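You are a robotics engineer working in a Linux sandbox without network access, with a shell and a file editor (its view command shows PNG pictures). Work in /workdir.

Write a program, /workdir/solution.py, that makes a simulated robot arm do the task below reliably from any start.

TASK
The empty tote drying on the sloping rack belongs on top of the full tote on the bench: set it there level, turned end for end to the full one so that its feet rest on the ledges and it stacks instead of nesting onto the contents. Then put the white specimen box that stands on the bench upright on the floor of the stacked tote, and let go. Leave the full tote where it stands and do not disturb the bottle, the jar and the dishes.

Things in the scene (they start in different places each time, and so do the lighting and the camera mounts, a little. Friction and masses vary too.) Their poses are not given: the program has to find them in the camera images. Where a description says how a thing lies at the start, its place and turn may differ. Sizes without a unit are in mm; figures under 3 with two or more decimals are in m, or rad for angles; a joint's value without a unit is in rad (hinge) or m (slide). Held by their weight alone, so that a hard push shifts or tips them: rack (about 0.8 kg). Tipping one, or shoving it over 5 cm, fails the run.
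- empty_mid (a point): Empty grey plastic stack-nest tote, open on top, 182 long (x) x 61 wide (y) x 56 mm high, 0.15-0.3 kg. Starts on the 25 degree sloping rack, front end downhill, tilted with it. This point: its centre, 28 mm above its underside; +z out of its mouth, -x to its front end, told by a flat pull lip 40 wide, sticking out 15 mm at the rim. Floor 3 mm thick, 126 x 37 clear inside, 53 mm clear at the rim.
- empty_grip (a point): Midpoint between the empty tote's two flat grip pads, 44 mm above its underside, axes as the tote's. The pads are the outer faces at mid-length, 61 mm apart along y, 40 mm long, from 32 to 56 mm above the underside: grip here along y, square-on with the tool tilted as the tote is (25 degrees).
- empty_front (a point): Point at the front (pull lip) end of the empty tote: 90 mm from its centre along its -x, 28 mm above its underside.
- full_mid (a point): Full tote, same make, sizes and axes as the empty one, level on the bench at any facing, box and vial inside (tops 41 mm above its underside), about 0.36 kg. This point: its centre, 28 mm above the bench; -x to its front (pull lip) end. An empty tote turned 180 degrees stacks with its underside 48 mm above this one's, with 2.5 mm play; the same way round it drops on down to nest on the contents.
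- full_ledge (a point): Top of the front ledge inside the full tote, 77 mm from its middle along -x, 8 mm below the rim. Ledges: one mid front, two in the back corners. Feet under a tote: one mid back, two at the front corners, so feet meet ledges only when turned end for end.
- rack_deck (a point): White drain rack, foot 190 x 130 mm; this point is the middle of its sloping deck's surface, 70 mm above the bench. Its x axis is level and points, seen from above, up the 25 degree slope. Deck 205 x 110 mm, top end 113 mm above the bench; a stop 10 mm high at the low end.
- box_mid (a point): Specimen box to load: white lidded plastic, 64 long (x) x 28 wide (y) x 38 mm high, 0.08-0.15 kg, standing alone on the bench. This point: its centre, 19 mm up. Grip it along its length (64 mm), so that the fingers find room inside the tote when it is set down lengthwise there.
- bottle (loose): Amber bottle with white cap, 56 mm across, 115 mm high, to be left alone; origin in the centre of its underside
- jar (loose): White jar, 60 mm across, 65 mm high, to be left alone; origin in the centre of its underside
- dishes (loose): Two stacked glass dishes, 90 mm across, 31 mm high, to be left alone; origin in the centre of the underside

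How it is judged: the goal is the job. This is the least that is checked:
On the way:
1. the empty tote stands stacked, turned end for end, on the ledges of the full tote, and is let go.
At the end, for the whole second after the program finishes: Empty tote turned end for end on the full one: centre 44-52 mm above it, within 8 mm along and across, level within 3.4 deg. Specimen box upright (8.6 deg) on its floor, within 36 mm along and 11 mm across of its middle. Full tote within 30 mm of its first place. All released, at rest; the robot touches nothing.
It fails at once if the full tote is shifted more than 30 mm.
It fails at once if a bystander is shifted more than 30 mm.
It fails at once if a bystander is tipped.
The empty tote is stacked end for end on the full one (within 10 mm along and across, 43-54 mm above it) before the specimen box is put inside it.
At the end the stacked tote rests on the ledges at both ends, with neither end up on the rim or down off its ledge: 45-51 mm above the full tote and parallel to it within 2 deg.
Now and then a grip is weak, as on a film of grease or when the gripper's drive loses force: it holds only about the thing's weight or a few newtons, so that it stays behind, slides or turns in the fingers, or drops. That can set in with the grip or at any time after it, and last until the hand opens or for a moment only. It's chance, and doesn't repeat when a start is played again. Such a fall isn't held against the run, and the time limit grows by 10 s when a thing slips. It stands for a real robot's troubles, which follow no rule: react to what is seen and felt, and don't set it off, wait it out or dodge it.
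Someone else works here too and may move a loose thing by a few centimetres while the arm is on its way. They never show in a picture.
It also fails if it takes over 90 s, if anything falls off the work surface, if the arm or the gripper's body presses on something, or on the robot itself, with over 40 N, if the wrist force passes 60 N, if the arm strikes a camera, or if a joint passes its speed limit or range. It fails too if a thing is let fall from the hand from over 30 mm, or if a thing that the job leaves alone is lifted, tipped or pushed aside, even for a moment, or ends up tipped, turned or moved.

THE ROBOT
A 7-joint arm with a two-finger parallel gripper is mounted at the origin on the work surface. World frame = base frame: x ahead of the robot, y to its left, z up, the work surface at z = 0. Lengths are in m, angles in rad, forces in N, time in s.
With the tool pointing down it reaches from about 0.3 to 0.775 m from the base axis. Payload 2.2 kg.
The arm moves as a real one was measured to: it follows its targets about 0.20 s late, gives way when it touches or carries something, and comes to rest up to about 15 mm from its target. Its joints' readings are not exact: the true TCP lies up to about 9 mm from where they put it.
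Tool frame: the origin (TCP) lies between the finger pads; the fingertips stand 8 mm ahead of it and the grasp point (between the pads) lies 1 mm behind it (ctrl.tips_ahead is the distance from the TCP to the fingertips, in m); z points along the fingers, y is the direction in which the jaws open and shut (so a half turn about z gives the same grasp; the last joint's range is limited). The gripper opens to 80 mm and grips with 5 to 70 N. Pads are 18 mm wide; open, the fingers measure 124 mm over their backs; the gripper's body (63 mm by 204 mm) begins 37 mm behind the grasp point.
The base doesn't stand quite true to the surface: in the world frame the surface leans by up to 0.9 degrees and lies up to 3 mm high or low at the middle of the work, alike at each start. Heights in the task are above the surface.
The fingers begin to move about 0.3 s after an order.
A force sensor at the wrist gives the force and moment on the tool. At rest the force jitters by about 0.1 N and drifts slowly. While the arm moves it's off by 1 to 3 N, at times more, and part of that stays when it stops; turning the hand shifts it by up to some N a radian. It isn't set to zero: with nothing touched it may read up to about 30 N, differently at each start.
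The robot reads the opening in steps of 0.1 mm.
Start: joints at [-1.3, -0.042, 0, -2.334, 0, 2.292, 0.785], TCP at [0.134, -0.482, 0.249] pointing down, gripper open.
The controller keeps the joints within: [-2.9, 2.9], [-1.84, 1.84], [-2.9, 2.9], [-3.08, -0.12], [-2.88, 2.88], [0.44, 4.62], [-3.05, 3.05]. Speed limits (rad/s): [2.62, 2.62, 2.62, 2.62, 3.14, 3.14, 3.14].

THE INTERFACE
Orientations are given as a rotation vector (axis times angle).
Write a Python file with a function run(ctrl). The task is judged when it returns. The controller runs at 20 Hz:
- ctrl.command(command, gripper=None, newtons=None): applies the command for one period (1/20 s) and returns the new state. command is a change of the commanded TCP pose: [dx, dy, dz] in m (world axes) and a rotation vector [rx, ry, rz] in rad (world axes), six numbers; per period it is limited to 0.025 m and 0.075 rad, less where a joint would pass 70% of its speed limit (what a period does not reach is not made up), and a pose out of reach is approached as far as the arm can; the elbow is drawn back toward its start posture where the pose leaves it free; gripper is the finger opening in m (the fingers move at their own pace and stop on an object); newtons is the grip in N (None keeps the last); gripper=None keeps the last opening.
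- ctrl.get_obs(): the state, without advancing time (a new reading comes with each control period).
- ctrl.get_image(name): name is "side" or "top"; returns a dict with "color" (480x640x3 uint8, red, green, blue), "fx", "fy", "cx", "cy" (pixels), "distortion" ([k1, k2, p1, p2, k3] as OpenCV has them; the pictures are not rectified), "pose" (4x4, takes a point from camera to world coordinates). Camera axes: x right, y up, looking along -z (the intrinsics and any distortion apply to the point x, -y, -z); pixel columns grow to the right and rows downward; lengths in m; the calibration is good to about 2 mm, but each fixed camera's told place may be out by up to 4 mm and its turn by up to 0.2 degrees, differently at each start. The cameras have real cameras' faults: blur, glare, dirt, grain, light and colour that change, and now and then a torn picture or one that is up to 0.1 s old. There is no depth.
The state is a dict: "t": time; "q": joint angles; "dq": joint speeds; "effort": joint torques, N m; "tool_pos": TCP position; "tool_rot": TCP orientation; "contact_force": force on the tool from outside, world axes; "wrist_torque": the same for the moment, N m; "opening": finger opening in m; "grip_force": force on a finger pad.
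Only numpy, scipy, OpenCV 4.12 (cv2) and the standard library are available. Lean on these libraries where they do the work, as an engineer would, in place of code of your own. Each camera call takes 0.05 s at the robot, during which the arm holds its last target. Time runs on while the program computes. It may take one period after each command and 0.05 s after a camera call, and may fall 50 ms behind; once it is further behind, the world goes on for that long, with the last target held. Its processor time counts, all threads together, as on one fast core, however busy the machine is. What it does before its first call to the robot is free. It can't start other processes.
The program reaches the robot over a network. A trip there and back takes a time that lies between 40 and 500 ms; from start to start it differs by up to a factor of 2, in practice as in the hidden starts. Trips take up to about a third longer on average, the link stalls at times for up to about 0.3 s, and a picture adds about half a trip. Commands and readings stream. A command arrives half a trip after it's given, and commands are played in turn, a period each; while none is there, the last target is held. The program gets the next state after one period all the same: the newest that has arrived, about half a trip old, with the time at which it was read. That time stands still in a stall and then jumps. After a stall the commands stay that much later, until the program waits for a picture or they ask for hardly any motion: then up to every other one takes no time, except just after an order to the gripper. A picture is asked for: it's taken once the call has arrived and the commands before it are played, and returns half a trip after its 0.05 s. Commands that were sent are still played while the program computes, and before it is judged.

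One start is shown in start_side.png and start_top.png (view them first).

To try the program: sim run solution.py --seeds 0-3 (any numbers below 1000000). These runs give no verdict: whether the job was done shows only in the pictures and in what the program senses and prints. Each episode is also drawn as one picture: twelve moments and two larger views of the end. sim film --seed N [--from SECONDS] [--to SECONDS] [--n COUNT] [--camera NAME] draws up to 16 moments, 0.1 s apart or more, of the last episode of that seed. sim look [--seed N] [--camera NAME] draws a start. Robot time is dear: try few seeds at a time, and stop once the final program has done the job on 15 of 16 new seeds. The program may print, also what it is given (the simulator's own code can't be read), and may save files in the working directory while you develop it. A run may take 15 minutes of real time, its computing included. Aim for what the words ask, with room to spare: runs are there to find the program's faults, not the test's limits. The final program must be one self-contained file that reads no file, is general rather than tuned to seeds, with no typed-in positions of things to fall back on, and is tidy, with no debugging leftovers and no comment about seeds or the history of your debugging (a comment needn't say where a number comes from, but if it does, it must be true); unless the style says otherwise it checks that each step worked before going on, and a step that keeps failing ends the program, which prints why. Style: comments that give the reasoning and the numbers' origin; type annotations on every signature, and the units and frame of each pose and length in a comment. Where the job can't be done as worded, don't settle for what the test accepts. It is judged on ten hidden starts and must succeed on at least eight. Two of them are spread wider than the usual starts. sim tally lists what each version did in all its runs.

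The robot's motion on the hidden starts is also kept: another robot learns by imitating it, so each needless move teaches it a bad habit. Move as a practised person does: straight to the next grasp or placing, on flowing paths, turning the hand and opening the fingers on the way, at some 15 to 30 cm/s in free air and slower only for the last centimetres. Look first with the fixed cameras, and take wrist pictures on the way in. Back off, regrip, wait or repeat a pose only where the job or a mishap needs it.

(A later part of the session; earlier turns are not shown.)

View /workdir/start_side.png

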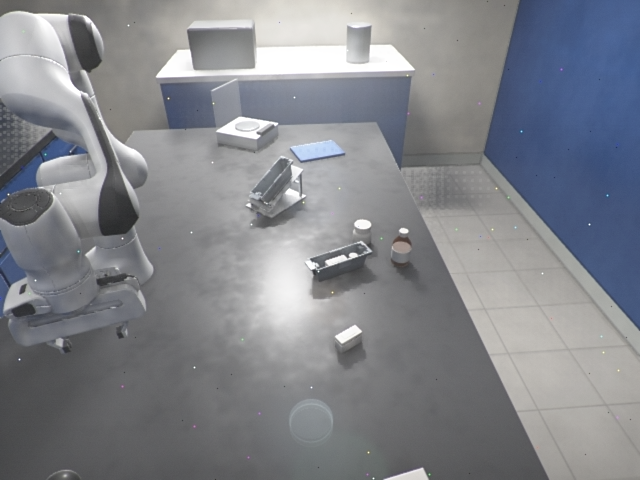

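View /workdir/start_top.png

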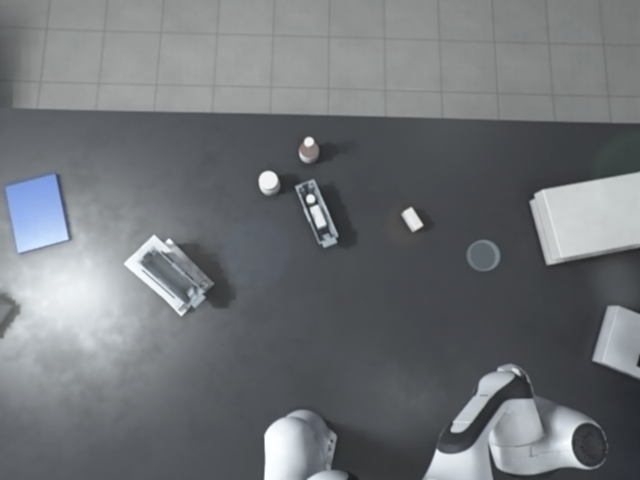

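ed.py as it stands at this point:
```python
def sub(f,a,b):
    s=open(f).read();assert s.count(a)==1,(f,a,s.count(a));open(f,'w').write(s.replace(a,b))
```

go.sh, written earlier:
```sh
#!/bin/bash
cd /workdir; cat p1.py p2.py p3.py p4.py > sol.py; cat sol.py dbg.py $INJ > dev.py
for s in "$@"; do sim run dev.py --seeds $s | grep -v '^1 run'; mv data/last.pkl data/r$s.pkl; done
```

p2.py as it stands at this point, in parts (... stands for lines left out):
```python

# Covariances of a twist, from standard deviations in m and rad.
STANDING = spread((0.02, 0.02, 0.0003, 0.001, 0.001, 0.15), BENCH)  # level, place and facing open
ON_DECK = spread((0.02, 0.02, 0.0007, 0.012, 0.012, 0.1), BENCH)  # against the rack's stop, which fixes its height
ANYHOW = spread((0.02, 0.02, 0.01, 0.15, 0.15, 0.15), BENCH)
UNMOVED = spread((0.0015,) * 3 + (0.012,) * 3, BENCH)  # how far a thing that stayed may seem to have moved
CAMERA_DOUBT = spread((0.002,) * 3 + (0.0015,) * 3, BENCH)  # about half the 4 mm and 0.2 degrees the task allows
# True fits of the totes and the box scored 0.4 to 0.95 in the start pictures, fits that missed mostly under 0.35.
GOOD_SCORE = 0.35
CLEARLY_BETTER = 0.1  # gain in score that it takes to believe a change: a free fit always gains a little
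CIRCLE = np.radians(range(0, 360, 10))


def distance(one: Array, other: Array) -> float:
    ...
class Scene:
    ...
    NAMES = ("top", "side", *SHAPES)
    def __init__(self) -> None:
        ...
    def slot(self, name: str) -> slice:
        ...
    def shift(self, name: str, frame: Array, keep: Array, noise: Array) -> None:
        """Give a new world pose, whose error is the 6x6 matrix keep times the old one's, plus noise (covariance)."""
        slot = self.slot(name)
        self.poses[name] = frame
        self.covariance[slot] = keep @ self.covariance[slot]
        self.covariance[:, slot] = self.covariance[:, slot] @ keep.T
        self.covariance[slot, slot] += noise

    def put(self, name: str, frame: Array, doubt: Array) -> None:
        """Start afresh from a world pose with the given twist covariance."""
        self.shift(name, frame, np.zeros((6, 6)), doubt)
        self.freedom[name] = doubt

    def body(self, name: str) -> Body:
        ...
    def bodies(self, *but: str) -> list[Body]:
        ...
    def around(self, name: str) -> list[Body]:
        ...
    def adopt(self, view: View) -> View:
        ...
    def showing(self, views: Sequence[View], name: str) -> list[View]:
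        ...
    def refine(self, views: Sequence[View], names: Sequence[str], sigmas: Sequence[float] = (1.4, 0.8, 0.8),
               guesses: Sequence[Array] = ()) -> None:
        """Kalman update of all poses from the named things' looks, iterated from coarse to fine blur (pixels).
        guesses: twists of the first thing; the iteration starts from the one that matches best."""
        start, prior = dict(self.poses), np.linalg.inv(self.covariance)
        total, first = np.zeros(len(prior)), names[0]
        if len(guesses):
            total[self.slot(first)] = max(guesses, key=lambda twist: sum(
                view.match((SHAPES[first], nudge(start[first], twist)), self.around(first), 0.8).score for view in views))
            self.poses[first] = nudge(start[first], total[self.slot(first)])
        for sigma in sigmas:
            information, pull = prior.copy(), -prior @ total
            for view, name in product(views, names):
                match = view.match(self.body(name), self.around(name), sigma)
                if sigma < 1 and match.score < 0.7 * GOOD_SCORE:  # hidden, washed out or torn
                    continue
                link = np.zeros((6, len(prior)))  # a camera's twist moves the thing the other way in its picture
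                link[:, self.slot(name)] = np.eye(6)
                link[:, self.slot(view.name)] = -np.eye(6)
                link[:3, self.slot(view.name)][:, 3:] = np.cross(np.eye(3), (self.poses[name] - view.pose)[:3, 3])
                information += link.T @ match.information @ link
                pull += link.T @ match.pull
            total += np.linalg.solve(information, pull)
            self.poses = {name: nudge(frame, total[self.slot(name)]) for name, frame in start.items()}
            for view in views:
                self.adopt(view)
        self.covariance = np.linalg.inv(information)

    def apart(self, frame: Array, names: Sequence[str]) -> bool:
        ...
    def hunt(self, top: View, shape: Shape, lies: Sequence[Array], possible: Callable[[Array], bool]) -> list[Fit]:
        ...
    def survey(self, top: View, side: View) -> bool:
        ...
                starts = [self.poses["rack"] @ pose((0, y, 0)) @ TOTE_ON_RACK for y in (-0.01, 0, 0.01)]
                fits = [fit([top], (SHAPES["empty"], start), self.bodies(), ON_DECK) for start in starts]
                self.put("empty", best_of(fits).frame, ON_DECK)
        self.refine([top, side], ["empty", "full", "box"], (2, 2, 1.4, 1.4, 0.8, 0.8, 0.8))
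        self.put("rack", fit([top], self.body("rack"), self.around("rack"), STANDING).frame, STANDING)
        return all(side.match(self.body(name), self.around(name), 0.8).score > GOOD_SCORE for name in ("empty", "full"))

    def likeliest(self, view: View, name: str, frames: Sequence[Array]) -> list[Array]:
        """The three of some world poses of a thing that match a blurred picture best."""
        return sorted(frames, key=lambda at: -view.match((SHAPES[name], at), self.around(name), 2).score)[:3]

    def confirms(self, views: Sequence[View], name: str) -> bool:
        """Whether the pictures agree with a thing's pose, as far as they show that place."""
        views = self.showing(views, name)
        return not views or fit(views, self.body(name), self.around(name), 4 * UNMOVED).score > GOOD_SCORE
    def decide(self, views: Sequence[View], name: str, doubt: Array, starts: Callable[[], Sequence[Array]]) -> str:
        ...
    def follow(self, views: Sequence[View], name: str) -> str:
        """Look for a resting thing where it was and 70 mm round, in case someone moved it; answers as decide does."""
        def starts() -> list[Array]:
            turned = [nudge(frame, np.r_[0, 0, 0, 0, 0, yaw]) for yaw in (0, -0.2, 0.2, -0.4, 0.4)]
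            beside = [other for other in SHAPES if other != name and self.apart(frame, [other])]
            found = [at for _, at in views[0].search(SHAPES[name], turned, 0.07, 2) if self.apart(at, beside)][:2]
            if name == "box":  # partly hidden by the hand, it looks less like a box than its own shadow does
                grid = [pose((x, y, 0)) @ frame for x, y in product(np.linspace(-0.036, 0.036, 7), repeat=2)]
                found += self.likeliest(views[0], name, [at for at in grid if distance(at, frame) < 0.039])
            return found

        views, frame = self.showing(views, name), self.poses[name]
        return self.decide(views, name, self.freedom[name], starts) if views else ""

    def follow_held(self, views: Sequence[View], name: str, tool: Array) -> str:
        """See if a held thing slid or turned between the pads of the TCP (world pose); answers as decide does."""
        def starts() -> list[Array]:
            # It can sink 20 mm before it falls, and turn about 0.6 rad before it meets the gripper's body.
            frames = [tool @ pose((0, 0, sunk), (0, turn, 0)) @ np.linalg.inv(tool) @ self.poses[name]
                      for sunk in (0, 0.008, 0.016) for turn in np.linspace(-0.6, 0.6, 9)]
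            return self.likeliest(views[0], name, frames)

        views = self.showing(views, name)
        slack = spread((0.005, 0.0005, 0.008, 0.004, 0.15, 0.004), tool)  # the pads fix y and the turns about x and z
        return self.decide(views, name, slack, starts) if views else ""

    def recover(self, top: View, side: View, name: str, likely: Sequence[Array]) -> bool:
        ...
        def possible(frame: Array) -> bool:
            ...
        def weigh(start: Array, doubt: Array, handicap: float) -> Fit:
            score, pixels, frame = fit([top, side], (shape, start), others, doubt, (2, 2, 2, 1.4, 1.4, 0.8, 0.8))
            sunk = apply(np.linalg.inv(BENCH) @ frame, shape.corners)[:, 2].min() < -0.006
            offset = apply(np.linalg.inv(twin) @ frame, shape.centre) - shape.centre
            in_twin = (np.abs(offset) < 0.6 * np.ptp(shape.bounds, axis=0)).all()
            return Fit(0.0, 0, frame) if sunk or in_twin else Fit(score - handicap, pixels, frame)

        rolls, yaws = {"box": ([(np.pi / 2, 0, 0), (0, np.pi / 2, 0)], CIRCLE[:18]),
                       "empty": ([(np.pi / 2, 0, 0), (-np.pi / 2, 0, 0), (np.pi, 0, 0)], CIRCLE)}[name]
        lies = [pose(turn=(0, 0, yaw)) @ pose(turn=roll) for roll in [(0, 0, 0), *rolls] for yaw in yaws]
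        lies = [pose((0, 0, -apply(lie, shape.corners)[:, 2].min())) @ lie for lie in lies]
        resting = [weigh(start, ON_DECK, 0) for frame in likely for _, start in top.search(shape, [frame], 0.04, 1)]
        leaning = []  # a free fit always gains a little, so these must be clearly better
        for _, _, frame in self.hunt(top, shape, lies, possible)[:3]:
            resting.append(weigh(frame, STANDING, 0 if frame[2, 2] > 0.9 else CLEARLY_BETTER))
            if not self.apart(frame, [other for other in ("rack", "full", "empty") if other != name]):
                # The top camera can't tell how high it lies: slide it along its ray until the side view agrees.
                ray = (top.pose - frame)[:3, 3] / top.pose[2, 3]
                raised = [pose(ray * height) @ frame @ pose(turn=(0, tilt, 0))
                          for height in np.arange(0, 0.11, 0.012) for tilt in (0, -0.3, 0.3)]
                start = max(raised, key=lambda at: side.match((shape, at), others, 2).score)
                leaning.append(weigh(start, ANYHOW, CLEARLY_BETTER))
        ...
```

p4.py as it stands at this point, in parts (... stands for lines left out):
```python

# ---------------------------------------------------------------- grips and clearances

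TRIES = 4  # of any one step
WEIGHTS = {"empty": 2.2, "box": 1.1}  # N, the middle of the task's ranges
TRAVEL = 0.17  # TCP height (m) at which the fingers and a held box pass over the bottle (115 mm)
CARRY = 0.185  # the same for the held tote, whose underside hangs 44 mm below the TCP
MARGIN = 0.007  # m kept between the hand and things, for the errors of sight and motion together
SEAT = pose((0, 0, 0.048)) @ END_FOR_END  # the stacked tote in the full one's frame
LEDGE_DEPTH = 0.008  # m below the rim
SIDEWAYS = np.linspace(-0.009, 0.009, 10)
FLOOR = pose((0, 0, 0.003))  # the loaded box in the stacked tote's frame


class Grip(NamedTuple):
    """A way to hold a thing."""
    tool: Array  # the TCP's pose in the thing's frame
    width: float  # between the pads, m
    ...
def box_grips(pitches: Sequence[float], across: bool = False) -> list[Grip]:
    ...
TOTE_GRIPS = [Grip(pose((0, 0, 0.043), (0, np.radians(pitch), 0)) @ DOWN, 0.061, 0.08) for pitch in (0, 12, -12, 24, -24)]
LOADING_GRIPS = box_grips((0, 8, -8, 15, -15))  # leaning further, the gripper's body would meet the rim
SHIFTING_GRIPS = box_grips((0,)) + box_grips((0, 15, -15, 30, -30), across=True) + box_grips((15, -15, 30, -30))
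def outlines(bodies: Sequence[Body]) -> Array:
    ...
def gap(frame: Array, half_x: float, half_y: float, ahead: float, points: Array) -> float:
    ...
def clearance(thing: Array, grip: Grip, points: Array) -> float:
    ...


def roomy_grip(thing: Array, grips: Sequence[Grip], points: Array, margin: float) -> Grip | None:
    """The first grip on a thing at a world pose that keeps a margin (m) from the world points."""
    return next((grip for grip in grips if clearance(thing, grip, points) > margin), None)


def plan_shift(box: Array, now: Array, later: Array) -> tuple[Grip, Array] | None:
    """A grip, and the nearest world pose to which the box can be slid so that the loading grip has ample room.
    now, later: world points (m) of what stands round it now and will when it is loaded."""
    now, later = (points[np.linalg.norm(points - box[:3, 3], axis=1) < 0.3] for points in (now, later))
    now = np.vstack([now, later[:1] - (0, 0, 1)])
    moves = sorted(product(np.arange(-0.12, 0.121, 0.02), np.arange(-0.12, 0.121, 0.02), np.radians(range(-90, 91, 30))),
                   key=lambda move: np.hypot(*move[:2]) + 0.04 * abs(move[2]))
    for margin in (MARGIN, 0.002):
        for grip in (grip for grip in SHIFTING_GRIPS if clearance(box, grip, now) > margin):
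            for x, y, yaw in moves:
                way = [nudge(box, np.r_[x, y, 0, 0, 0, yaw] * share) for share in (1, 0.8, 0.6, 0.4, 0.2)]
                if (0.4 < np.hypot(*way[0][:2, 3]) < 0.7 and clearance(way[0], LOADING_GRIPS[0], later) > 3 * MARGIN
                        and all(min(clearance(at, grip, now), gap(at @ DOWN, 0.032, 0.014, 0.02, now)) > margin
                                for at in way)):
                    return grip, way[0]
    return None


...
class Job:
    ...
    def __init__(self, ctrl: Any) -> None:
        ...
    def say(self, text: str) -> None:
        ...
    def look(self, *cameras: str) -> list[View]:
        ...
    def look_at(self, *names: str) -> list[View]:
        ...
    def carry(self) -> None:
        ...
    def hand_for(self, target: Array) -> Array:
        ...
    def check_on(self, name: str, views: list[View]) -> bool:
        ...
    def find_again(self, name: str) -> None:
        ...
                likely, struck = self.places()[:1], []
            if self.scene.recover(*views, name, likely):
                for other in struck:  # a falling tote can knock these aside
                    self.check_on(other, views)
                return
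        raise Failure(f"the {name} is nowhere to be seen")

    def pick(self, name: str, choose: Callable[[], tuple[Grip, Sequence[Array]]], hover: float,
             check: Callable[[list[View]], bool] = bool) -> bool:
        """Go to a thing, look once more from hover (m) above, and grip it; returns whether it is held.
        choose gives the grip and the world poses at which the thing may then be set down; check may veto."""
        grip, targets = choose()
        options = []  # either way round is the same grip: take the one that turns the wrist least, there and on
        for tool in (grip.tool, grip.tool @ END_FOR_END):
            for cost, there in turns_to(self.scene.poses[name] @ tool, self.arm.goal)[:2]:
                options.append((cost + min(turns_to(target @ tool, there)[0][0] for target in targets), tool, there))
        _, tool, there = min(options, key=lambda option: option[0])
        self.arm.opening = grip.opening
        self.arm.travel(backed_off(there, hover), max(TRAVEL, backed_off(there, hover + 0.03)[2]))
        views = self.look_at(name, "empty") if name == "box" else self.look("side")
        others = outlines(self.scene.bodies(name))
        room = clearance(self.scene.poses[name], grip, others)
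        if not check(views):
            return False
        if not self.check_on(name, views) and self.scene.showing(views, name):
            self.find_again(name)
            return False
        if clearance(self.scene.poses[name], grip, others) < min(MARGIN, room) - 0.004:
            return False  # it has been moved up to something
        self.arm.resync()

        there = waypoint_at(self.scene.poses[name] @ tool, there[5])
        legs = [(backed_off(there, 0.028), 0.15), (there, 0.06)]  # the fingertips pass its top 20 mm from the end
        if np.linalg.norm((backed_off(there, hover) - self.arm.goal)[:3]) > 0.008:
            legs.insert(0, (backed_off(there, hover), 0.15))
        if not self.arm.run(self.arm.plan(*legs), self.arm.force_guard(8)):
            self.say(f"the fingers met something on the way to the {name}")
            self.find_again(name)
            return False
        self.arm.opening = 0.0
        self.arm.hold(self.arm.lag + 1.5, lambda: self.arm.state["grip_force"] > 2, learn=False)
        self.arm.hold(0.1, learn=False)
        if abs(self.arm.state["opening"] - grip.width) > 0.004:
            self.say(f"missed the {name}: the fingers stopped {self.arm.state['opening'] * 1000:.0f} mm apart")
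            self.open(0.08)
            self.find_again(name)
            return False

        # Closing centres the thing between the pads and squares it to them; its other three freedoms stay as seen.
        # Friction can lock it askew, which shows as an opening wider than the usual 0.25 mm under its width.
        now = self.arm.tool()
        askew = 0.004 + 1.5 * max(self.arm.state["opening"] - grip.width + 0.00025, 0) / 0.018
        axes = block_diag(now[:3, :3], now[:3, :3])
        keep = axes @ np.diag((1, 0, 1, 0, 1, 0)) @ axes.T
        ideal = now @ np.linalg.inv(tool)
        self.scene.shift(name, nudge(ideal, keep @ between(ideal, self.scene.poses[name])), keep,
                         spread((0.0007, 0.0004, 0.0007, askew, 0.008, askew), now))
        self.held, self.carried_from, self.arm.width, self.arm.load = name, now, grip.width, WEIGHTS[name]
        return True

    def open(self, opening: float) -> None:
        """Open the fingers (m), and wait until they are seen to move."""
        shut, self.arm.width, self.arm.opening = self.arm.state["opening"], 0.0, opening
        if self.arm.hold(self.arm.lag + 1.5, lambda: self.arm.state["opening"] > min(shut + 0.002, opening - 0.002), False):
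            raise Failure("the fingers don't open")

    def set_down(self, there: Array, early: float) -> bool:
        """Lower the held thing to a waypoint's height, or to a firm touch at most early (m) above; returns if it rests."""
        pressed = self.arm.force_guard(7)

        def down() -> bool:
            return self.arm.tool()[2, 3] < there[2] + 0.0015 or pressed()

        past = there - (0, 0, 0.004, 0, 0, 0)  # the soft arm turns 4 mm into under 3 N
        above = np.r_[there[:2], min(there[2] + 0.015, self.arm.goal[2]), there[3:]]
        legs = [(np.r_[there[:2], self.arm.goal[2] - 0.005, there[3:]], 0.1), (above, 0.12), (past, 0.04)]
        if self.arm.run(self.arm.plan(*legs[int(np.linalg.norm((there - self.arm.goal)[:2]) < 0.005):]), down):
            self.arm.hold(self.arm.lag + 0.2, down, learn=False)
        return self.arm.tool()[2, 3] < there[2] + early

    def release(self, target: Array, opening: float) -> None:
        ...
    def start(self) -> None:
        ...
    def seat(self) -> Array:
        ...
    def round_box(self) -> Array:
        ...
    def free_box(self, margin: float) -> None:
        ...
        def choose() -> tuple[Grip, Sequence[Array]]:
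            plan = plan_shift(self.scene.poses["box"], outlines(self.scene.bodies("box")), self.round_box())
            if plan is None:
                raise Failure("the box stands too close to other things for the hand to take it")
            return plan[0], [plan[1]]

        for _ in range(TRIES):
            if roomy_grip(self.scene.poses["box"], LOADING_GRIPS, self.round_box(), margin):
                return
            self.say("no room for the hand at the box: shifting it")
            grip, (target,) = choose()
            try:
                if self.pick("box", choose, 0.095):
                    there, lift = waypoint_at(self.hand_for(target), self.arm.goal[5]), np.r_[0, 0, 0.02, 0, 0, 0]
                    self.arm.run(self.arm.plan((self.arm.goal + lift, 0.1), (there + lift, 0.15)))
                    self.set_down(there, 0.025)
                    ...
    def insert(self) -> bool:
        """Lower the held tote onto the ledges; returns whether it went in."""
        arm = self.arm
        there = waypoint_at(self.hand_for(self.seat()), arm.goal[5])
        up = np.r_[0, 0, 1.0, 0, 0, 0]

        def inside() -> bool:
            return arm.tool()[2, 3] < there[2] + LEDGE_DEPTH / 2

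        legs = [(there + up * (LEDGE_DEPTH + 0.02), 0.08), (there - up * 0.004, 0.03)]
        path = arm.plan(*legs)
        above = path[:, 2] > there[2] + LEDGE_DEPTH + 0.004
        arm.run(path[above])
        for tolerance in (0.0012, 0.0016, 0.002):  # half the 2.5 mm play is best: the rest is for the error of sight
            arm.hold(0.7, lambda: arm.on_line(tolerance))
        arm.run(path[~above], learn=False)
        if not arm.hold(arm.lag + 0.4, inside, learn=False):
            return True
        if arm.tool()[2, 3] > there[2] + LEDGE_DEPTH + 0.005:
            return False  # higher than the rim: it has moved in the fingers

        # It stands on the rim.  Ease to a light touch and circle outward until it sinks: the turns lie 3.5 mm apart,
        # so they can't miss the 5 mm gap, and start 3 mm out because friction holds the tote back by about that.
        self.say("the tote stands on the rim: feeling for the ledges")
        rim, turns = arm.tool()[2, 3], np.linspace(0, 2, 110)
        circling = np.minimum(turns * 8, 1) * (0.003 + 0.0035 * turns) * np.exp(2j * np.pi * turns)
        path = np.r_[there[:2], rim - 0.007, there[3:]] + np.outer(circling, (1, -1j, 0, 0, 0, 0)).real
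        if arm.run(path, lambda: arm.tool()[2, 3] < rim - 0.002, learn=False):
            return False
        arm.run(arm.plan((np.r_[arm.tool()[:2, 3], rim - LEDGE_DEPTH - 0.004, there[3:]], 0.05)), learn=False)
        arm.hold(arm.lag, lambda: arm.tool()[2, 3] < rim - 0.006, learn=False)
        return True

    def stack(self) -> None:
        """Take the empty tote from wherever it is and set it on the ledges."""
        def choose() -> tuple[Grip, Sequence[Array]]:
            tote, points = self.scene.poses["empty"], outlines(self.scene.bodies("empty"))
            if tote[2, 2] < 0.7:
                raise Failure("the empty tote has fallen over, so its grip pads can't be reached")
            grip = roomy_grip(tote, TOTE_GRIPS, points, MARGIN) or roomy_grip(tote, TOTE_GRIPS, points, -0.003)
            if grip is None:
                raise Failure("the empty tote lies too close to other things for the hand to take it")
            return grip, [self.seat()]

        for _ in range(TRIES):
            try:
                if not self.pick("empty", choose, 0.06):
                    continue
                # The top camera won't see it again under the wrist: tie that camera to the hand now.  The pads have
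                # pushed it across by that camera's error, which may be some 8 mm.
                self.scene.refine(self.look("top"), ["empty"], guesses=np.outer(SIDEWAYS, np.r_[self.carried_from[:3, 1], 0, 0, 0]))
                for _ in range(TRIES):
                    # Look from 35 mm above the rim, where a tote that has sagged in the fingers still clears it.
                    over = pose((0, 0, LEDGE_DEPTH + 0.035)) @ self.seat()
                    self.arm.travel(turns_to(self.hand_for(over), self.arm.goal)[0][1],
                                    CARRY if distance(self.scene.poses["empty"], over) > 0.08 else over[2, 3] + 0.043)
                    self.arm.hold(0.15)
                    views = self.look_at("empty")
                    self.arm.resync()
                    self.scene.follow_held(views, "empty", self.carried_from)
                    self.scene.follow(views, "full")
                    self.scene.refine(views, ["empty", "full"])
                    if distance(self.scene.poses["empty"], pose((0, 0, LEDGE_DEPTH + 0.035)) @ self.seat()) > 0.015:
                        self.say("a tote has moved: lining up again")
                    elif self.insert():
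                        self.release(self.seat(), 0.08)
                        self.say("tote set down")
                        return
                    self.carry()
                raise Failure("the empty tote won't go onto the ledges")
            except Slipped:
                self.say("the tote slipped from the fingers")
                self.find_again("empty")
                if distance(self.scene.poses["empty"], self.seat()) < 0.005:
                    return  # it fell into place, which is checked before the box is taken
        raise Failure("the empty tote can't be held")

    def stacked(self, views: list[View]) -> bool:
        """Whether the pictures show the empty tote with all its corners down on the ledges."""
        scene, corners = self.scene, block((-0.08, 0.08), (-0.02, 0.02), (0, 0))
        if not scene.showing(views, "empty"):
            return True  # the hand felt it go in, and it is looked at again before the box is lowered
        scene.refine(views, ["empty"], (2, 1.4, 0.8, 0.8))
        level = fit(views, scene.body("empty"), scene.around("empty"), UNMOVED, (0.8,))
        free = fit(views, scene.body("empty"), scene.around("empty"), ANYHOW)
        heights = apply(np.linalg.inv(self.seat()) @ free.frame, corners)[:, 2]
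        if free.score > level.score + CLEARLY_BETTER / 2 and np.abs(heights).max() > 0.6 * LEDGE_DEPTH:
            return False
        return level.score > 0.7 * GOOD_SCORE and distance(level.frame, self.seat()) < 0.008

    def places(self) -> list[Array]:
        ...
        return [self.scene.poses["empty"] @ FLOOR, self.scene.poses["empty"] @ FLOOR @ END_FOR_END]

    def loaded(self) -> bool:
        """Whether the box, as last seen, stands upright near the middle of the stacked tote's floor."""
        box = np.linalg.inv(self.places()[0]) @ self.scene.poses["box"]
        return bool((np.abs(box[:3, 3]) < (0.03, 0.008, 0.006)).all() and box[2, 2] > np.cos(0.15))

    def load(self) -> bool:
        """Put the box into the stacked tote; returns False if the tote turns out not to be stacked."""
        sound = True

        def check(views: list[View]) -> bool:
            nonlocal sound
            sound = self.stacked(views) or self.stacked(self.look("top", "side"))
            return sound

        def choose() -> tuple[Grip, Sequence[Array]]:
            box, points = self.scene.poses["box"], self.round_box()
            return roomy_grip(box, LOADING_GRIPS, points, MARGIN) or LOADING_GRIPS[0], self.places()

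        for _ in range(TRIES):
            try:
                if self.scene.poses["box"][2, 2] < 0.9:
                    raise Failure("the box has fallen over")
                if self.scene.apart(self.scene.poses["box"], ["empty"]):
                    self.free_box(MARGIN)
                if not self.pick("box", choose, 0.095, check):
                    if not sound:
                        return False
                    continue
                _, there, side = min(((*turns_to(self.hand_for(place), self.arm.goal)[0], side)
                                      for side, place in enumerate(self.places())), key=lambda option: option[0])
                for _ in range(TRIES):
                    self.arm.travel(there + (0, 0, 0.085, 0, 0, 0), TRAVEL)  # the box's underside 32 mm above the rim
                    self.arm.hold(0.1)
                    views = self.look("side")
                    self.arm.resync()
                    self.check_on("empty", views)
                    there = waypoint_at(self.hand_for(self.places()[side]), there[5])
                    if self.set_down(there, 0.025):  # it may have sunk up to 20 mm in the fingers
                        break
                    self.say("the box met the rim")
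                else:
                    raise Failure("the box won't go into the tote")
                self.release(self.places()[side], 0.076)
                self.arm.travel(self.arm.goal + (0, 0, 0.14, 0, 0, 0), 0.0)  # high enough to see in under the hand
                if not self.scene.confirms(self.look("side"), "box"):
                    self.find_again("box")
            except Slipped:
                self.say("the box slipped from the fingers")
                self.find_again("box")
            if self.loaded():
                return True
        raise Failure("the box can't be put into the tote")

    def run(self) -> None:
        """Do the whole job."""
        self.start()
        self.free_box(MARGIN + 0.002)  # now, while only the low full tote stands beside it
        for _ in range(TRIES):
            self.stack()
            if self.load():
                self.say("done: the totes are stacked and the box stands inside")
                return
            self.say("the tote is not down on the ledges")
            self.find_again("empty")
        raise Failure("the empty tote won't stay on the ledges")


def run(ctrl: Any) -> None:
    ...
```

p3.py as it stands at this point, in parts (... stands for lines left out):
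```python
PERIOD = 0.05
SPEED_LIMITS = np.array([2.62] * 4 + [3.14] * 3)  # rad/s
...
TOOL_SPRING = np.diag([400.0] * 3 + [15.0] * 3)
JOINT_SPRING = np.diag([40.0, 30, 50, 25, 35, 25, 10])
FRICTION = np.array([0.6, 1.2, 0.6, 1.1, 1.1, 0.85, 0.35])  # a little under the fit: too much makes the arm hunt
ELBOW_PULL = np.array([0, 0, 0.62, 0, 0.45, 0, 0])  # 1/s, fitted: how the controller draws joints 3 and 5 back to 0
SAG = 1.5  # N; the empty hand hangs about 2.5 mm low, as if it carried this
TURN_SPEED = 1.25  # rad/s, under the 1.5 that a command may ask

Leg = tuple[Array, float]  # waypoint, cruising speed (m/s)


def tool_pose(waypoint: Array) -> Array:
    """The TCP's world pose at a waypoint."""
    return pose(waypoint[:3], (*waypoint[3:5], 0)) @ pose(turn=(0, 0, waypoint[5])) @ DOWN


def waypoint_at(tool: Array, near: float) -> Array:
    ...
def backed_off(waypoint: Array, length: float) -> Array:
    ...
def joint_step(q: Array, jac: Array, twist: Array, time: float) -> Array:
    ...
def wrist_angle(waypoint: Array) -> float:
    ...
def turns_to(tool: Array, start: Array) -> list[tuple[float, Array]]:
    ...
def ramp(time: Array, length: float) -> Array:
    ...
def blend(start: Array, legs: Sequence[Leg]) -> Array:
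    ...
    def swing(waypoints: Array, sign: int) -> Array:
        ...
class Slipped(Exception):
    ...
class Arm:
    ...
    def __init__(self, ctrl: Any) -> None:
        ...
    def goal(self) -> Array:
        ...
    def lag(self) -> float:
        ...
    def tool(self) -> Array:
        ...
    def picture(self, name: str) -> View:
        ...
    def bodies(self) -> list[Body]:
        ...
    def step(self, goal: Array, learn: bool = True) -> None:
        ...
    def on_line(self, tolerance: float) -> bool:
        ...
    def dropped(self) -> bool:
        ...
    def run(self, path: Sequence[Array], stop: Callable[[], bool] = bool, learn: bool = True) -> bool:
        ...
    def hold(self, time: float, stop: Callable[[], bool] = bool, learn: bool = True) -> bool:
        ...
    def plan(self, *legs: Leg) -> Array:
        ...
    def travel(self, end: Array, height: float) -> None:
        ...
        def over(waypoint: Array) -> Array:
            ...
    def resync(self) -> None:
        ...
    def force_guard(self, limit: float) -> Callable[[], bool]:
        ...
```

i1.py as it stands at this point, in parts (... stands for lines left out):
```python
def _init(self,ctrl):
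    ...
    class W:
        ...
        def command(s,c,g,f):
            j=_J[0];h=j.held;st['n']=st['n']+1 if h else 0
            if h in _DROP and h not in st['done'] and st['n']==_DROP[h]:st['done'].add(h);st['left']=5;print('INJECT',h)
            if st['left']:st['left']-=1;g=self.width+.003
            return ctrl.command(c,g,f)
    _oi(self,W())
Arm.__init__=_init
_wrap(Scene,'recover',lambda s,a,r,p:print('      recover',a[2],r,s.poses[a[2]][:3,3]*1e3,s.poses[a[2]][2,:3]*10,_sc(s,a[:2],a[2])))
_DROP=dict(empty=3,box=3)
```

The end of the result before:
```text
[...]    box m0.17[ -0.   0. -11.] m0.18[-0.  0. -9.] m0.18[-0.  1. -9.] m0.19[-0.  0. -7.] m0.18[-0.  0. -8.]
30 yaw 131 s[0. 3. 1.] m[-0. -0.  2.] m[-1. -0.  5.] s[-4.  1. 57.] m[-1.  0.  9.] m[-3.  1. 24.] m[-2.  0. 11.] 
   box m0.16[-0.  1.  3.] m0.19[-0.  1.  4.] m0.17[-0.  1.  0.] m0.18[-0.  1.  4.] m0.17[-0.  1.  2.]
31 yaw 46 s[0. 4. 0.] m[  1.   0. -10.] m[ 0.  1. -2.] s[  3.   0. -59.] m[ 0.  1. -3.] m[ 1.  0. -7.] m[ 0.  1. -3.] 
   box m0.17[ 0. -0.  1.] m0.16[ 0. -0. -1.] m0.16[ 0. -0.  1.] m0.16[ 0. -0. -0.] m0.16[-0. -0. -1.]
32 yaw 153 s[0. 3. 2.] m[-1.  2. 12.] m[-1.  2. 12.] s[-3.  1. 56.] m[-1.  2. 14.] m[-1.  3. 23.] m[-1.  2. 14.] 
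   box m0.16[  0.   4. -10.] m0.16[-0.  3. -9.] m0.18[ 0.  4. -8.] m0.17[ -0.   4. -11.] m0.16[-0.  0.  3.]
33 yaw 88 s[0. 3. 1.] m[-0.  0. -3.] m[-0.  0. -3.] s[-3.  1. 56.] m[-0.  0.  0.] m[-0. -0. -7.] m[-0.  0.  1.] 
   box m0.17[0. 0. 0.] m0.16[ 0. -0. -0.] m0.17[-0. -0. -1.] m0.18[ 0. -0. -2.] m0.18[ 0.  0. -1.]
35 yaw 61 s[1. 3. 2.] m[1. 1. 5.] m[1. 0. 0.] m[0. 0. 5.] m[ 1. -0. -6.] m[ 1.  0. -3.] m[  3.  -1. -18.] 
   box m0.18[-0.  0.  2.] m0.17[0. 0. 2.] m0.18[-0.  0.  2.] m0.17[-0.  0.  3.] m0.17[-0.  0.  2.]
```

```bash
cd /workdir; export OPENBLAS_NUM_THREADS=1; python3 - <<'E'
from ed import sub
sub('p2.py','turned, 0.07, 2)','turned, 0.05, 2)')
sub('p2.py','where it was and 70 mm round','where it was and 50 mm round')
sub('p2.py','''        slack = spread((0.005, 0.0005, 0.008, 0.004, 0.15, 0.004), tool)  # the pads fix y and the turns about x and z
        return self.decide(views, name, slack, starts) if views else ""
''','''        return self.decide(views, name, spread(SLACK, tool), starts) if views else ""
''')
sub('p2.py','''# True fits''','''SLACK = (0.005, 0.0005, 0.008, 0.004, 0.15, 0.004)  # of a slipping grip (m, rad; tool axes): the pads fix three
# True fits''')
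sub('p2.py','''    def put(self''','''    def loosen(self, name: str, doubt: Array) -> None:
        """Allow for an unseen move with the given twist covariance."""
        self.shift(name, self.poses[name], np.eye(6), doubt)

    def put(self''')
sub('p4.py','there[2] + LEDGE_DEPTH / 2\n','there[2] + 0.6 * LEDGE_DEPTH\n')
s=open('p4.py').read();a=s.index("    def stack(self)");b=s.index("    def stacked(self")
s=s[:a]+'''    def seat_tote(self) -> None:
        """Carry the held tote over the full one, line the two up by sight, lower it in and let go."""
        # Look from 35 mm above the rim, where a tote that has sagged in the fingers still clears it.
        arm, scene, hover = self.arm, self.scene, pose((0, 0, LEDGE_DEPTH + 0.035))
        for _ in range(TRIES):
            there = turns_to(self.hand_for(hover @ self.seat()), arm.goal)[0][1]
            arm.travel(there, CARRY if np.linalg.norm((there - arm.goal)[:2]) > 0.05 else there[2])
            arm.hold(0.15)
            views = self.look_at("empty")
            arm.resync()
            scene.follow_held(views, "empty", self.carried_from)
            scene.follow(views, "full")
            scene.refine(views, ["empty", "full"])
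            if distance(scene.poses["empty"], hover @ self.seat()) > 0.02:
                self.say("the totes are out of line: lining up again")
            elif self.insert():
                self.release(self.seat(), 0.08)
                self.say("tote set down")
                return
            else:  # so one of the two isn't where it was thought to be
                self.carry()
                scene.loosen("empty", spread(SLACK, self.carried_from))
                scene.loosen("full", STANDING / 25)
        raise Failure("the empty tote won't go onto the ledges")

    def stack(self) -> None:
        """Take the empty tote from wherever it is and set it on the ledges."""
        def choose() -> tuple[Grip, Sequence[Array]]:
            tote, points = self.scene.poses["empty"], outlines(self.scene.bodies("empty"))
            if tote[2, 2] < 0.7:
                raise Failure("the empty tote has fallen over, so its grip pads can't be reached")
            grip = roomy_grip(tote, TOTE_GRIPS, points, MARGIN) or roomy_grip(tote, TOTE_GRIPS, points, -0.003)
            if grip is None:
                raise Failure("the empty tote lies too close to other things for the hand to take it")
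            return grip, [self.seat()]

        for _ in range(TRIES):
            try:
                if self.pick("empty", choose, 0.06):
                    # The wrist will hide it from the top camera, so tie that camera to the hand now.  The pads have
                    # pushed it sideways by the camera's error: up to 9 mm from 4 mm and 0.2 degrees together.
                    sideways = np.outer(np.linspace(-0.009, 0.009, 10), np.r_[self.carried_from[:3, 1], 0, 0, 0])
                    self.scene.refine(self.look("top"), ["empty"], guesses=sideways)
                    self.seat_tote()
                    return
            except Slipped:
                self.say("the tote slipped from the fingers")
                self.find_again("empty")
                if distance(self.scene.poses["empty"], self.seat()) < 0.005:
                    return  # it fell into place, which is checked before the box is taken
        raise Failure("the empty tote can't be held")

'''+s[b:]
s=s.replace("SIDEWAYS = np.linspace(-0.009, 0.009, 10)\n","")
a=s.index("    def load(self)");b=s.index("    def run(self)")
s=s[:a]+'''    def place_box(self) -> None:
        """Carry the held box over the stacked tote, lower it onto the floor, let go and rise clear."""
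        arm = self.arm
        _, there, way = min(((*turns_to(self.hand_for(place), arm.goal)[0], way)
                             for way, place in enumerate(self.places())), key=lambda option: option[0])
        for _ in range(TRIES):
            arm.travel(there + UP * 0.085, TRAVEL)  # the box's underside 32 mm above the rim
            arm.hold(0.1)
            views = self.look("side")
            arm.resync()
            self.check_on("empty", views)
            there = waypoint_at(self.hand_for(self.places()[way]), there[5])
            if self.set_down(there, 0.025):  # it may have sunk up to 20 mm in the fingers
                self.release(self.places()[way], 0.076)
                arm.travel(arm.goal + UP * 0.14, 0.0)  # high enough for the side camera to see in under the hand
                return
            self.say("the box met the rim")
        raise Failure("the box won't go into the tote")

    def load(self) -> bool:
        """Put the box into the stacked tote; returns False if the tote turns out not to be stacked."""
        sound = True

        def check(views: list[View]) -> bool:
            nonlocal sound
            sound = self.stacked(views) or self.stacked(self.look("top", "side"))
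            return sound

        def choose() -> tuple[Grip, Sequence[Array]]:
            box, points = self.scene.poses["box"], self.round_box()
            return roomy_grip(box, LOADING_GRIPS, points, MARGIN) or LOADING_GRIPS[0], self.places()

        for _ in range(TRIES):
            try:
                if self.scene.poses["box"][2, 2] < 0.9:
                    raise Failure("the box has fallen over")
                if self.scene.apart(self.scene.poses["box"], ["empty"]):
                    self.free_box(MARGIN)
                if self.pick("box", choose, 0.095, check):
                    self.place_box()
                    if not self.scene.confirms(self.look("side"), "box"):
                        self.find_again("box")
                elif not sound:
                    return False
            except Slipped:
                self.say("the box slipped from the fingers")
                self.find_again("box")
            if self.loaded():
                return True
        raise Failure("the box can't be put into the tote")

'''+s[b:]
s=s.replace("        up = np.r_[0, 0, 1.0, 0, 0, 0]\n","").replace("there + up * (","there + UP * (").replace("there - up * 0","there - UP * 0")
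s=s.replace("past = there - (0, 0, 0.004, 0, 0, 0)","past = there - UP * 0.004")
s=s.replace("""                    there, lift = waypoint_at(self.hand_for(target), self.arm.goal[5]), np.r_[0, 0, 0.02, 0, 0, 0]
                    self.arm.run(self.arm.plan((self.arm.goal + lift, 0.1), (there + lift, 0.15)))
""","""                    grip, (target,) = choose()  # the last look may have found it moved
                    there = waypoint_at(self.hand_for(target), self.arm.goal[5])
                    self.arm.run(self.arm.plan((self.arm.goal + UP * 0.02, 0.1), (there + UP * 0.02, 0.15)))
""")
open('p4.py','w').write(s)
sub('p3.py','''
Leg = tuple''','''UP = np.array([0, 0, 1.0, 0, 0, 0])  # change of a waypoint per m of rise

Leg = tuple''')
E
sed -n '/def free_box/,/def seat_tote/p' p4.py; cat p1.py p2.py p3.py p4.py > sol.py; awk 'length>120{print FILENAME":"FNR": "$0}' p?.py
```

```text
    def free_box(self, margin: float) -> None:
        """If the 204 mm hand can't take the box lengthwise with a margin (m) beside the stack, shift the box first."""
        def choose() -> tuple[Grip, Sequence[Array]]:
            plan = plan_shift(self.scene.poses["box"], outlines(self.scene.bodies("box")), self.round_box())
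            if plan is None:
                raise Failure("the box stands too close to other things for the hand to take it")
            return plan[0], [plan[1]]

        for _ in range(TRIES):
            if roomy_grip(self.scene.poses["box"], LOADING_GRIPS, self.round_box(), margin):
                return
            self.say("no room for the hand at the box: shifting it")
            grip, (target,) = choose()
            try:
                if self.pick("box", choose, 0.095):
                    grip, (target,) = choose()  # the last look may have found it moved
                    there = waypoint_at(self.hand_for(target), self.arm.goal[5])
                    self.arm.run(self.arm.plan((self.arm.goal + UP * 0.02, 0.1), (there + UP * 0.02, 0.15)))
                    self.set_down(there, 0.025)
                    self.release(target, grip.opening)
            except Slipped:
                self.find_again("box")
        raise Failure("the box can't be brought clear of the other things")

    def insert(self) -> bool:
        """Lower the held tote onto the ledges; returns whether it went in."""
        arm = self.arm
        there = waypoint_at(self.hand_for(self.seat()), arm.goal[5])

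        def inside() -> bool:
            return arm.tool()[2, 3] < there[2] + 0.6 * LEDGE_DEPTH

        legs = [(there + UP * (LEDGE_DEPTH + 0.02), 0.08), (there - UP * 0.004, 0.03)]
        path = arm.plan(*legs)
        above = path[:, 2] > there[2] + LEDGE_DEPTH + 0.004
        arm.run(path[above])
        for tolerance in (0.0012, 0.0016, 0.002):  # half the 2.5 mm play is best: the rest is for the error of sight
            arm.hold(0.7, lambda: arm.on_line(tolerance))
        arm.run(path[~above], learn=False)
        if not arm.hold(arm.lag + 0.4, inside, learn=False):
            return True
        if arm.tool()[2, 3] > there[2] + LEDGE_DEPTH + 0.005:
            return False  # higher than the rim: it has moved in the fingers

        # It stands on the rim.  Ease to a light touch and circle outward until it sinks: the turns lie 3.5 mm apart,
        # so they can't miss the 5 mm gap, and start 3 mm out because friction holds the tote back by about that.
        self.say("the tote stands on the rim: feeling for the ledges")
        rim, turns = arm.tool()[2, 3], np.linspace(0, 2, 110)
        circling = np.minimum(turns * 8, 1) * (0.003 + 0.0035 * turns) * np.exp(2j * np.pi * turns)
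        path = np.r_[there[:2], rim - 0.007, there[3:]] + np.outer(circling, (1, -1j, 0, 0, 0, 0)).real
        if arm.run(path, lambda: arm.tool()[2, 3] < rim - 0.002, learn=False):
            return False
        arm.run(arm.plan((np.r_[arm.tool()[:2, 3], rim - LEDGE_DEPTH - 0.004, there[3:]], 0.05)), learn=False)
        arm.hold(arm.lag, lambda: arm.tool()[2, 3] < rim - 0.006, learn=False)
        return True

    def seat_tote(self) -> None:
p1.py:179:           "box": Shape((0.9, block((-31.3, 31.3), (-13.3, 13.3), (0, 32))), (1.0, block((-32, 32), (-14, 14), (32, 38)))),
p2.py:86:                 view.match((SHAPES[first], nudge(start[first], twist)), self.around(first), 0.8).score for view in views))
p2.py:130:             fits = self.hunt(top, shape, [pose(turn=(0, 0, yaw)) for yaw in yaws], lambda at: self.apart(at, list(SHAPES)))
p4.py:31: TOTE_GRIPS = [Grip(pose((0, 0, 0.043), (0, np.radians(pitch), 0)) @ DOWN, 0.061, 0.08) for pitch in (0, 12, -12, 24, -24)]
p4.py:66:     moves = sorted(product(np.arange(-0.12, 0.121, 0.02), np.arange(-0.12, 0.121, 0.02), np.radians(range(-90, 91, 30))),
p4.py:211:         if self.arm.hold(self.arm.lag + 1.5, lambda: self.arm.state["opening"] > min(shut + 0.002, opening - 0.002), False):
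p4.py:215:         """Lower the held thing to a waypoint's height, or to a firm touch at most early (m) above; returns if it rests."""
```

```bash
cd /workdir; export OPENBLAS_NUM_THREADS=1; python3 - <<'E'
from ed import sub
sub('p1.py','''          "box": Shape((0.9, block((-31.3, 31.3), (-13.3, 13.3), (0, 32))), (1.0, block((-32, 32), (-14, 14), (32, 38)))),''','''          "box": Shape((0.9, block((-31.3, 31.3), (-13.3, 13.3), (0, 32))),
                       (1.0, block((-32, 32), (-14, 14), (32, 38)))),''')
sub('p2.py','''            total[self.slot(first)] = max(guesses, key=lambda twist: sum(
                view.match((SHAPES[first], nudge(start[first], twist)), self.around(first), 0.8).score for view in views))
            self.poses[first] = nudge(start[first], total[self.slot(first)])
''','''            self.poses[first] = self.likeliest(views[0], first, guesses, 0.8)[0]
            total[self.slot(first)] = between(start[first], self.poses[first])
''')
sub('p2.py','guesses: twists of the first thing; the iteration starts from the one that matches best.','guesses: other world poses of the first thing; the iteration starts from the one that matches best.')
sub('p2.py','if len(guesses):','if guesses:')
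sub('p2.py','''frames: Sequence[Array]) -> list[Array]:
        """The three of some world poses of a thing that match a blurred picture best."""
        return sorted(frames, key=lambda at: -view.match((SHAPES[name], at), self.around(name), 2).score)[:3]''','''frames: Sequence[Array], sigma: float = 2) -> list[Array]:
        """The three of some world poses of a thing that best match a picture blurred by sigma (pixels)."""
        return sorted(frames, key=lambda at: -view.match((SHAPES[name], at), self.around(name), sigma).score)[:3]''')
sub('p2.py','''                start = max(raised, key=lambda at: side.match((shape, at), others, 2).score)
                leaning.append(weigh(start, ANYHOW, CLEARLY_BETTER))''','''                leaning.append(weigh(self.likeliest(side, name, raised)[0], ANYHOW, CLEARLY_BETTER))''')
sub('p2.py','''            fits = self.hunt(top, shape, [pose(turn=(0, 0, yaw)) for yaw in yaws], lambda at: self.apart(at, list(SHAPES)))''','''            lies = [pose(turn=(0, 0, yaw)) for yaw in yaws]
            fits = self.hunt(top, shape, lies, lambda at: self.apart(at, list(SHAPES)))''')
sub('p4.py','''                    sideways = np.outer(np.linspace(-0.009, 0.009, 10), np.r_[self.carried_from[:3, 1], 0, 0, 0])
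                    self.scene.refine(self.look("top"), ["empty"], guesses=sideways)
''','''                    views = self.look("top")
                    pushed = [self.scene.poses["empty"] @ pose((0, y, 0)) for y in np.linspace(-0.009, 0.009, 10)]
                    self.scene.refine(views, ["empty"], guesses=pushed)
''')
sub('p4.py','''@ DOWN, 0.061, 0.08) for pitch in (0, 12''','''@ DOWN, 0.061, 0.08)
              for pitch in (0, 12''')
sub('p4.py','''    moves = sorted(product(np.arange(-0.12, 0.121, 0.02), np.arange(-0.12, 0.121, 0.02), np.radians(range(-90, 91, 30))),
''','''    steps = np.linspace(-0.12, 0.12, 13)
    moves = sorted(product(steps, steps, np.radians(range(-90, 91, 30))),
''')
sub('p4.py','''    now = np.vstack([now, later[:1] - (0, 0, 1)])
''','''    now = np.vstack([now, box[:3, 3] - (0, 0, 1)])  # a point far below, so that the set is never empty
''')
sub('p4.py','''        shut, self.arm.width, self.arm.opening = self.arm.state["opening"], 0.0, opening
        if self.arm.hold(self.arm.lag + 1.5, lambda: self.arm.state["opening"] > min(shut + 0.002, opening - 0.002), False):
''','''        moving = min(self.arm.state["opening"] + 0.002, opening - 0.002)
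        self.arm.width, self.arm.opening = 0.0, opening
        if self.arm.hold(self.arm.lag + 1.5, lambda: self.arm.state["opening"] > moving, learn=False):
''')
sub('p4.py','''"""Lower the held thing to a waypoint's height, or to a firm touch at most early (m) above; returns if it rests."""''','''"""Lower the held thing to a waypoint or to a firm touch; returns whether it ends at most early (m) too high."""''')
sub('p4.py','''                    grip, (target,) = choose()  # the last look may have found it moved
''','')
sub('p4.py','''    def pick(self, name: str, choose: Callable[[], tuple[Grip, Sequence[Array]]], hover: float,
''','''    def pick(self, name: str, grip: Grip, targets: Sequence[Array], hover: float,
''')
sub('p4.py','''        choose gives the grip and the world poses at which the thing may then be set down; check may veto."""
        grip, targets = choose()
''','''        targets: the world poses at which it may then be set down.  check may veto from the pictures."""
''')
sub('p4.py','''        def choose() -> tuple[Grip, Sequence[Array]]:
            plan = plan_shift(self.scene.poses["box"], outlines(self.scene.bodies("box")), self.round_box())
            if plan is None:
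                raise Failure("the box stands too close to other things for the hand to take it")
            return plan[0], [plan[1]]

''','')
sub('p4.py','''            grip, (target,) = choose()
            try:
                if self.pick("box", choose, 0.095):''','''            grip, target = plan_shift(self.scene.poses["box"], outlines(self.scene.bodies("box")), self.round_box())
            try:
                if self.pick("box", grip, [target], BOX_HOVER):''')
sub('p4.py','-> tuple[Grip, Array] | None:','-> tuple[Grip, Array]:')
sub('p4.py','''                    return grip, way[0]
    return None''','''                    return grip, way[0]
    raise Failure("the box stands too close to other things for the hand to take it")''')
sub('p4.py','''        def choose() -> tuple[Grip, Sequence[Array]]:
            tote, points''','''        for _ in range(TRIES):
            tote, points''')
sub('p4.py','''            return grip, [self.seat()]

        for _ in range(TRIES):
            try:
                if self.pick("empty", choose, 0.06):''','''            try:
                if self.pick("empty", grip, [self.seat()], TOTE_HOVER):''')
sub('p4.py','''        def choose() -> tuple[Grip, Sequence[Array]]:
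            box, points = self.scene.poses["box"], self.round_box()
            return roomy_grip(box, LOADING_GRIPS, points, MARGIN) or LOADING_GRIPS[0], self.places()

''','')
sub('p4.py','''                if self.pick("box", choose, 0.095, check):''','''                grip = roomy_grip(self.scene.poses["box"], LOADING_GRIPS, self.round_box(), MARGIN) or LOADING_GRIPS[0]
                if self.pick("box", grip, self.places(), BOX_HOVER, check):''')
sub('p4.py','''MARGIN = 0.007''','''# How far (m) short of a grip the last look is taken: the side camera then still sees the thing under the hand.
TOTE_HOVER, BOX_HOVER = 0.06, 0.095
MARGIN = 0.007''')
sub('p4.py','''            if roomy_grip(self.scene.poses["box"], LOADING_GRIPS, self.round_box(), margin):
                return
''','''            if self.scene.poses["box"][2, 2] < 0.9:
                raise Failure("the box has fallen over")
            if roomy_grip(self.scene.poses["box"], LOADING_GRIPS, self.round_box(), margin):
                return
''')
sub('p4.py','''                if self.scene.poses["box"][2, 2] < 0.9:
                    raise Failure("the box has fallen over")
                if self.scene.apart(self.scene.poses["box"], ["empty"]):
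                    self.free_box(MARGIN)
''','''                self.free_box(MARGIN)
''')
sub('p4.py','''            if roomy_grip(self.scene.poses["box"], LOADING_GRIPS, self.round_box(), margin):
                return
''','''            aloft = self.scene.poses["box"][2, 3] > 0.02  # fallen into or onto something, where it can't be slid
            if aloft or roomy_grip(self.scene.poses["box"], LOADING_GRIPS, self.round_box(), margin):
                return
''')
sub('p4.py','''            except Slipped:
                self.find_again("box")
        raise Failure("the box can't be brought''','''            except Slipped:
                self.say("the box slipped from the fingers")
                self.find_again("box")
        raise Failure("the box can't be brought''')
E
cat p1.py p2.py p3.py p4.py > sol.py; awk 'length>120{print FILENAME":"FNR": "$0}' p?.py; python3 -m pyflakes sol.py; cat > i3.py <<'E'

_oin=Job.insert;_B=[(0.0,0.0055,0)]
def _ins(self):
    if _B:self.scene.poses['empty']=self.scene.poses['empty']@pose(_B.pop());print('INJECT bias')
    return _oin(self)
Job.insert=_ins
E
sed 's/(0.0,0.0055,0)/(0.005,0,0)/' i3.py > i4.py; cat i1.py | sed 's/empty=3,box=3/empty=5/' >> i4.py; INJ=i3.py ./go.sh 37;  INJ=i4.py ./go.sh 22
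```

```text
seed 37: ran (56.82 s, 4.38 s of it while the program computed)
  peaks (forces smoothed over 0.04 s; joint_speed as a share of its limit): {'wrist_N': 9.02, 'joint_speed': 0.5}
  printed:
          6.2 follow empty stayed side 0.66/1098 [0. 0. 0. 0. 0. 0.]
          refine ['side'] empty [-0.2 -0.  -0.  -0.2  2.1  2. ]
          8.3 pick empty True [ 0.4  1.5  0.5  3.  -6.6  3.9] 0.06075 [ 0.4  0.5  0.2 -2.2 -0.2  3.1  0.8]
          refine ['top'] empty [ 0.2  0.1 -0.  -0.2  0.7 -0.9]
          12.2 follow empty stayed top 0.82/392 side 0.76/1031 [0. 0. 0. 0. 0. 0.]
          12.2 follow full stayed top 0.00/0 side 0.73/1156 [0. 0. 0. 0. 0. 0.]
          refine ['top', 'side'] empty [-0.   0.6  0.1  2.  -3.8 -3.7] full [ 0.5 -0.1 -0.   0.   0.1 -1.1]
    INJECT bias
     15.9 s  the tote stands on the rim: feeling for the ledges
          21.4 insert False [  7.3 -10.    9.   -2.4  -0.5  -2.7] [-5.9  8.4 -8.4] lag 0.43 [-0.4 -4.   1.4 -5.2 -0.6 -2.5]
          22.9 follow empty stayed top 0.20/344 side 0.00/1060 [0. 0. 0. 0. 0. 0.]
          22.9 follow full stayed top 0.00/0 side 0.20/1120 [0. 0. 0. 0. 0. 0.]
          refine ['top', 'side'] empty [  0.1  -1.6   7.4 -48.1  22.6   0.4] full [-2.4 -5.3 -0.   0.1 -0.2 29.4]
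          26.7 insert False [  8.7  -2.7  14.1 -13.1 -25.4   2.5] [-5.1  8.8 -0.6] lag 0.43 [-0.3 -0.7 -0.5 -2.5  2.7 -0.1]
          28.2 follow empty moved top 0.19/186 side 0.45/1001 [  3.1   6.8 -10.8  47.8 -16.6   1. ]
          28.2 follow full stayed top 0.00/0 side 0.42/990 [0. 0. 0. 0. 0. 0.]
          refine ['top', 'side'] empty [ 0.9 -1.2  3.  13.  -2.   2.3] full [-1.  -1.7 -0.   0.1 -0.1 24.8]
     32.3 s  the tote stands on the rim: feeling for the ledges
          37.8 insert False [ 6.9 -8.8  8.3  0.7  1.6 -1.3] [-6.   7.9 -7.1] lag 0.43 [-0.5 -1.8 -1.2 -0.2  1.  -3.2]
          39.2 follow empty stayed top 0.26/361 side 0.59/1008 [0. 0. 0. 0. 0. 0.]
          39.2 follow full moved top 0.43/69 side 0.74/1181 [  8.3  -1.   -0.   -0.1   0.4 -60.7]
          refine ['top', 'side'] empty [ 0.2 -3.   3.5 -1.7  6.   4. ] full [-0.9  1.  -0.1  0.1 -0.  13.9]
          42.4 insert True [ 2.7 -0.5  4.7 -4.1 -8.7  0.2] [-6.3  8.  -4.6] lag 0.43 [ 0.4  0.1 -1.8 -0.1  0.8 -1.5]
     43.0 s  tote set down
          refine ['top', 'side'] empty [ 1.1 -0.8  0.1 -0.8 -0.  -2.1]
          stacked True [ 0.3 -4.6  0.2 -0.3  0.7 -2.4] top 0.72/2052 side 0.80/1704
          46.1 follow box stayed top 0.00/0 side 0.84/782 [0. 0. 0. 0. 0. 0.]
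          refine ['top', 'side'] box [-0.   0.   0.   0.   0.1 -4.3]
          48.7 pick box True [ 0.3 -0.2 -3.2  2.2  5.2  1.2] 0.06372 [-0.7  0.5 -0.  -2.4  0.   2.8 -2.3]
          51.8 follow empty stayed side 0.70/1441 [0. 0. 0. 0. 0. 0.]
          refine ['side'] empty [-0.1  0.   0.  -0.1  0.5 -0.7]
          53.6 set_down True [-0.5  1.1  0.4]
          confirms True side 0.69/378
     55.4 s  done: the totes are stacked and the box stands inside
seed 37 drawn, picture: /workdir/pics/film_47_37.png
seed 22: ran (57.66 s, 4.58 s of it while the program computed)
  peaks (forces smoothed over 0.04 s; joint_speed as a share of its limit): {'wrist_N': 8.57, 'joint_speed': 0.52}
  printed:
      0.8 s  no room for the hand at the box: shifting it
          6.3 follow box stayed top 0.00/0 side 0.65/259 [0. 0. 0. 0. 0. 0.]
          refine ['top', 'side'] box [-0.1 -0.4  0.   0.  -0.   1.5]
          9.1 pick box True [-1.5  0.5 -1.7  3.1  6.6  1. ] 0.02781 [-0.1  0.6  0.1 -2.2 -0.2  2.7  2.4]
          12.2 set_down True [-1.8 -1.   0.5]
          16.5 follow empty stayed side 0.72/1278 [0. 0. 0. 0. 0. 0.]
          refine ['side'] empty [ 0.  -0.1  0.  -0.5  0.7  2. ]
          18.7 pick empty True [ 0.7  1.1 -0.6 -6.3 -2.2  1.6] 0.06075 [-0.   0.3  0.4 -2.4  1.   3.1 -0.5]
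          refine ['top'] empty [ 0.4  0.3  0.  -0.9  0.7 -1.1]
    INJECT empty
     20.7 s  the tote slipped from the fingers
     20.7 s  looking for the empty again
          refine ['top', 'side'] empty [-0.4 -0.3  0.  -6.1  7.5  3.3]
          recover empty True [394.3  37.1  -0.5] [-0.1  0.1 10. ] top 0.79/2045 side 0.81/1803
          23.6 follow full stayed top 0.87/1861 side 0.82/1644 [0. 0. 0. 0. 0. 0.]
          refine ['top', 'side'] full [-0.  0. -0. -0.  0.  2.]
          23.6 follow box stayed top 0.88/442 side 0.76/497 [0. 0. 0. 0. 0. 0.]
          refine ['top', 'side'] box [-1.2  0.4  0.3  0.6  0.1 -1.8]
          27.6 follow empty stayed side 0.71/1453 [0. 0. 0. 0. 0. 0.]
          refine ['side'] empty [-0.2 -0.  -0.   0.2  2.8  0.7]
          30.0 pick empty True [ 0.1  0.7 -1.3 -1.4  4.3  1.8] 0.06075 [ 0.1  0.3 -0.  -2.7  0.   3.   0.2]
          refine ['top'] empty [-0.1  0.1  0.  -0.9 -0.  -1.3]
          34.8 follow empty stayed side 0.49/930 [0. 0. 0. 0. 0. 0.]
          34.8 follow full stayed side 0.77/914 [0. 0. 0. 0. 0. 0.]
          refine ['side'] empty [-0.3 -0.9 -0.3  4.2  3.1 -3.7] full [ 0.7  0.5  0.  -0.   0.  -0.2]
    INJECT bias
     38.9 s  the tote stands on the rim: feeling for the ledges
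          41.9 insert True [ 3.8 -4.8  1.1  5.3  5.2 -2.8] [ -4.4 -10.2 -19.6] lag 0.67 [ 1.4 -1.8  1.5  0.3 -5.4 -3.1]
     42.6 s  tote set down
          refine ['top', 'side'] empty [-1.   2.2 -0.  -0.9 -0.9 -0.8]
          stacked True [ 2.3  2.4 -0.   0.9 -1.  -3.5] top 0.72/1994 side 0.72/1690
          45.5 follow box stayed top 0.00/0 side 0.82/265 [0. 0. 0. 0. 0. 0.]
          refine ['top', 'side'] box [0.  0.2 0.2 0.4 0.2 2.1]
          48.3 pick box True [-1.4 -2.2 -2.8 -1.  13.5 -2.6] 0.06372 [ 0.   0.6  0.  -2.1 -0.   2.7  2.9]
          52.3 follow empty stayed side 0.67/1161 [0. 0. 0. 0. 0. 0.]
          refine ['side'] empty [-0.1  0.1  0.1 -0.  -0.1 -0.3]
          54.0 set_down True [-3.6  2.5  5.7]
          confirms True side 0.53/397
     56.1 s  done: the totes are stacked and the box stands inside
seed 22 drawn, picture: /workdir/pics/film_48_22.png
```

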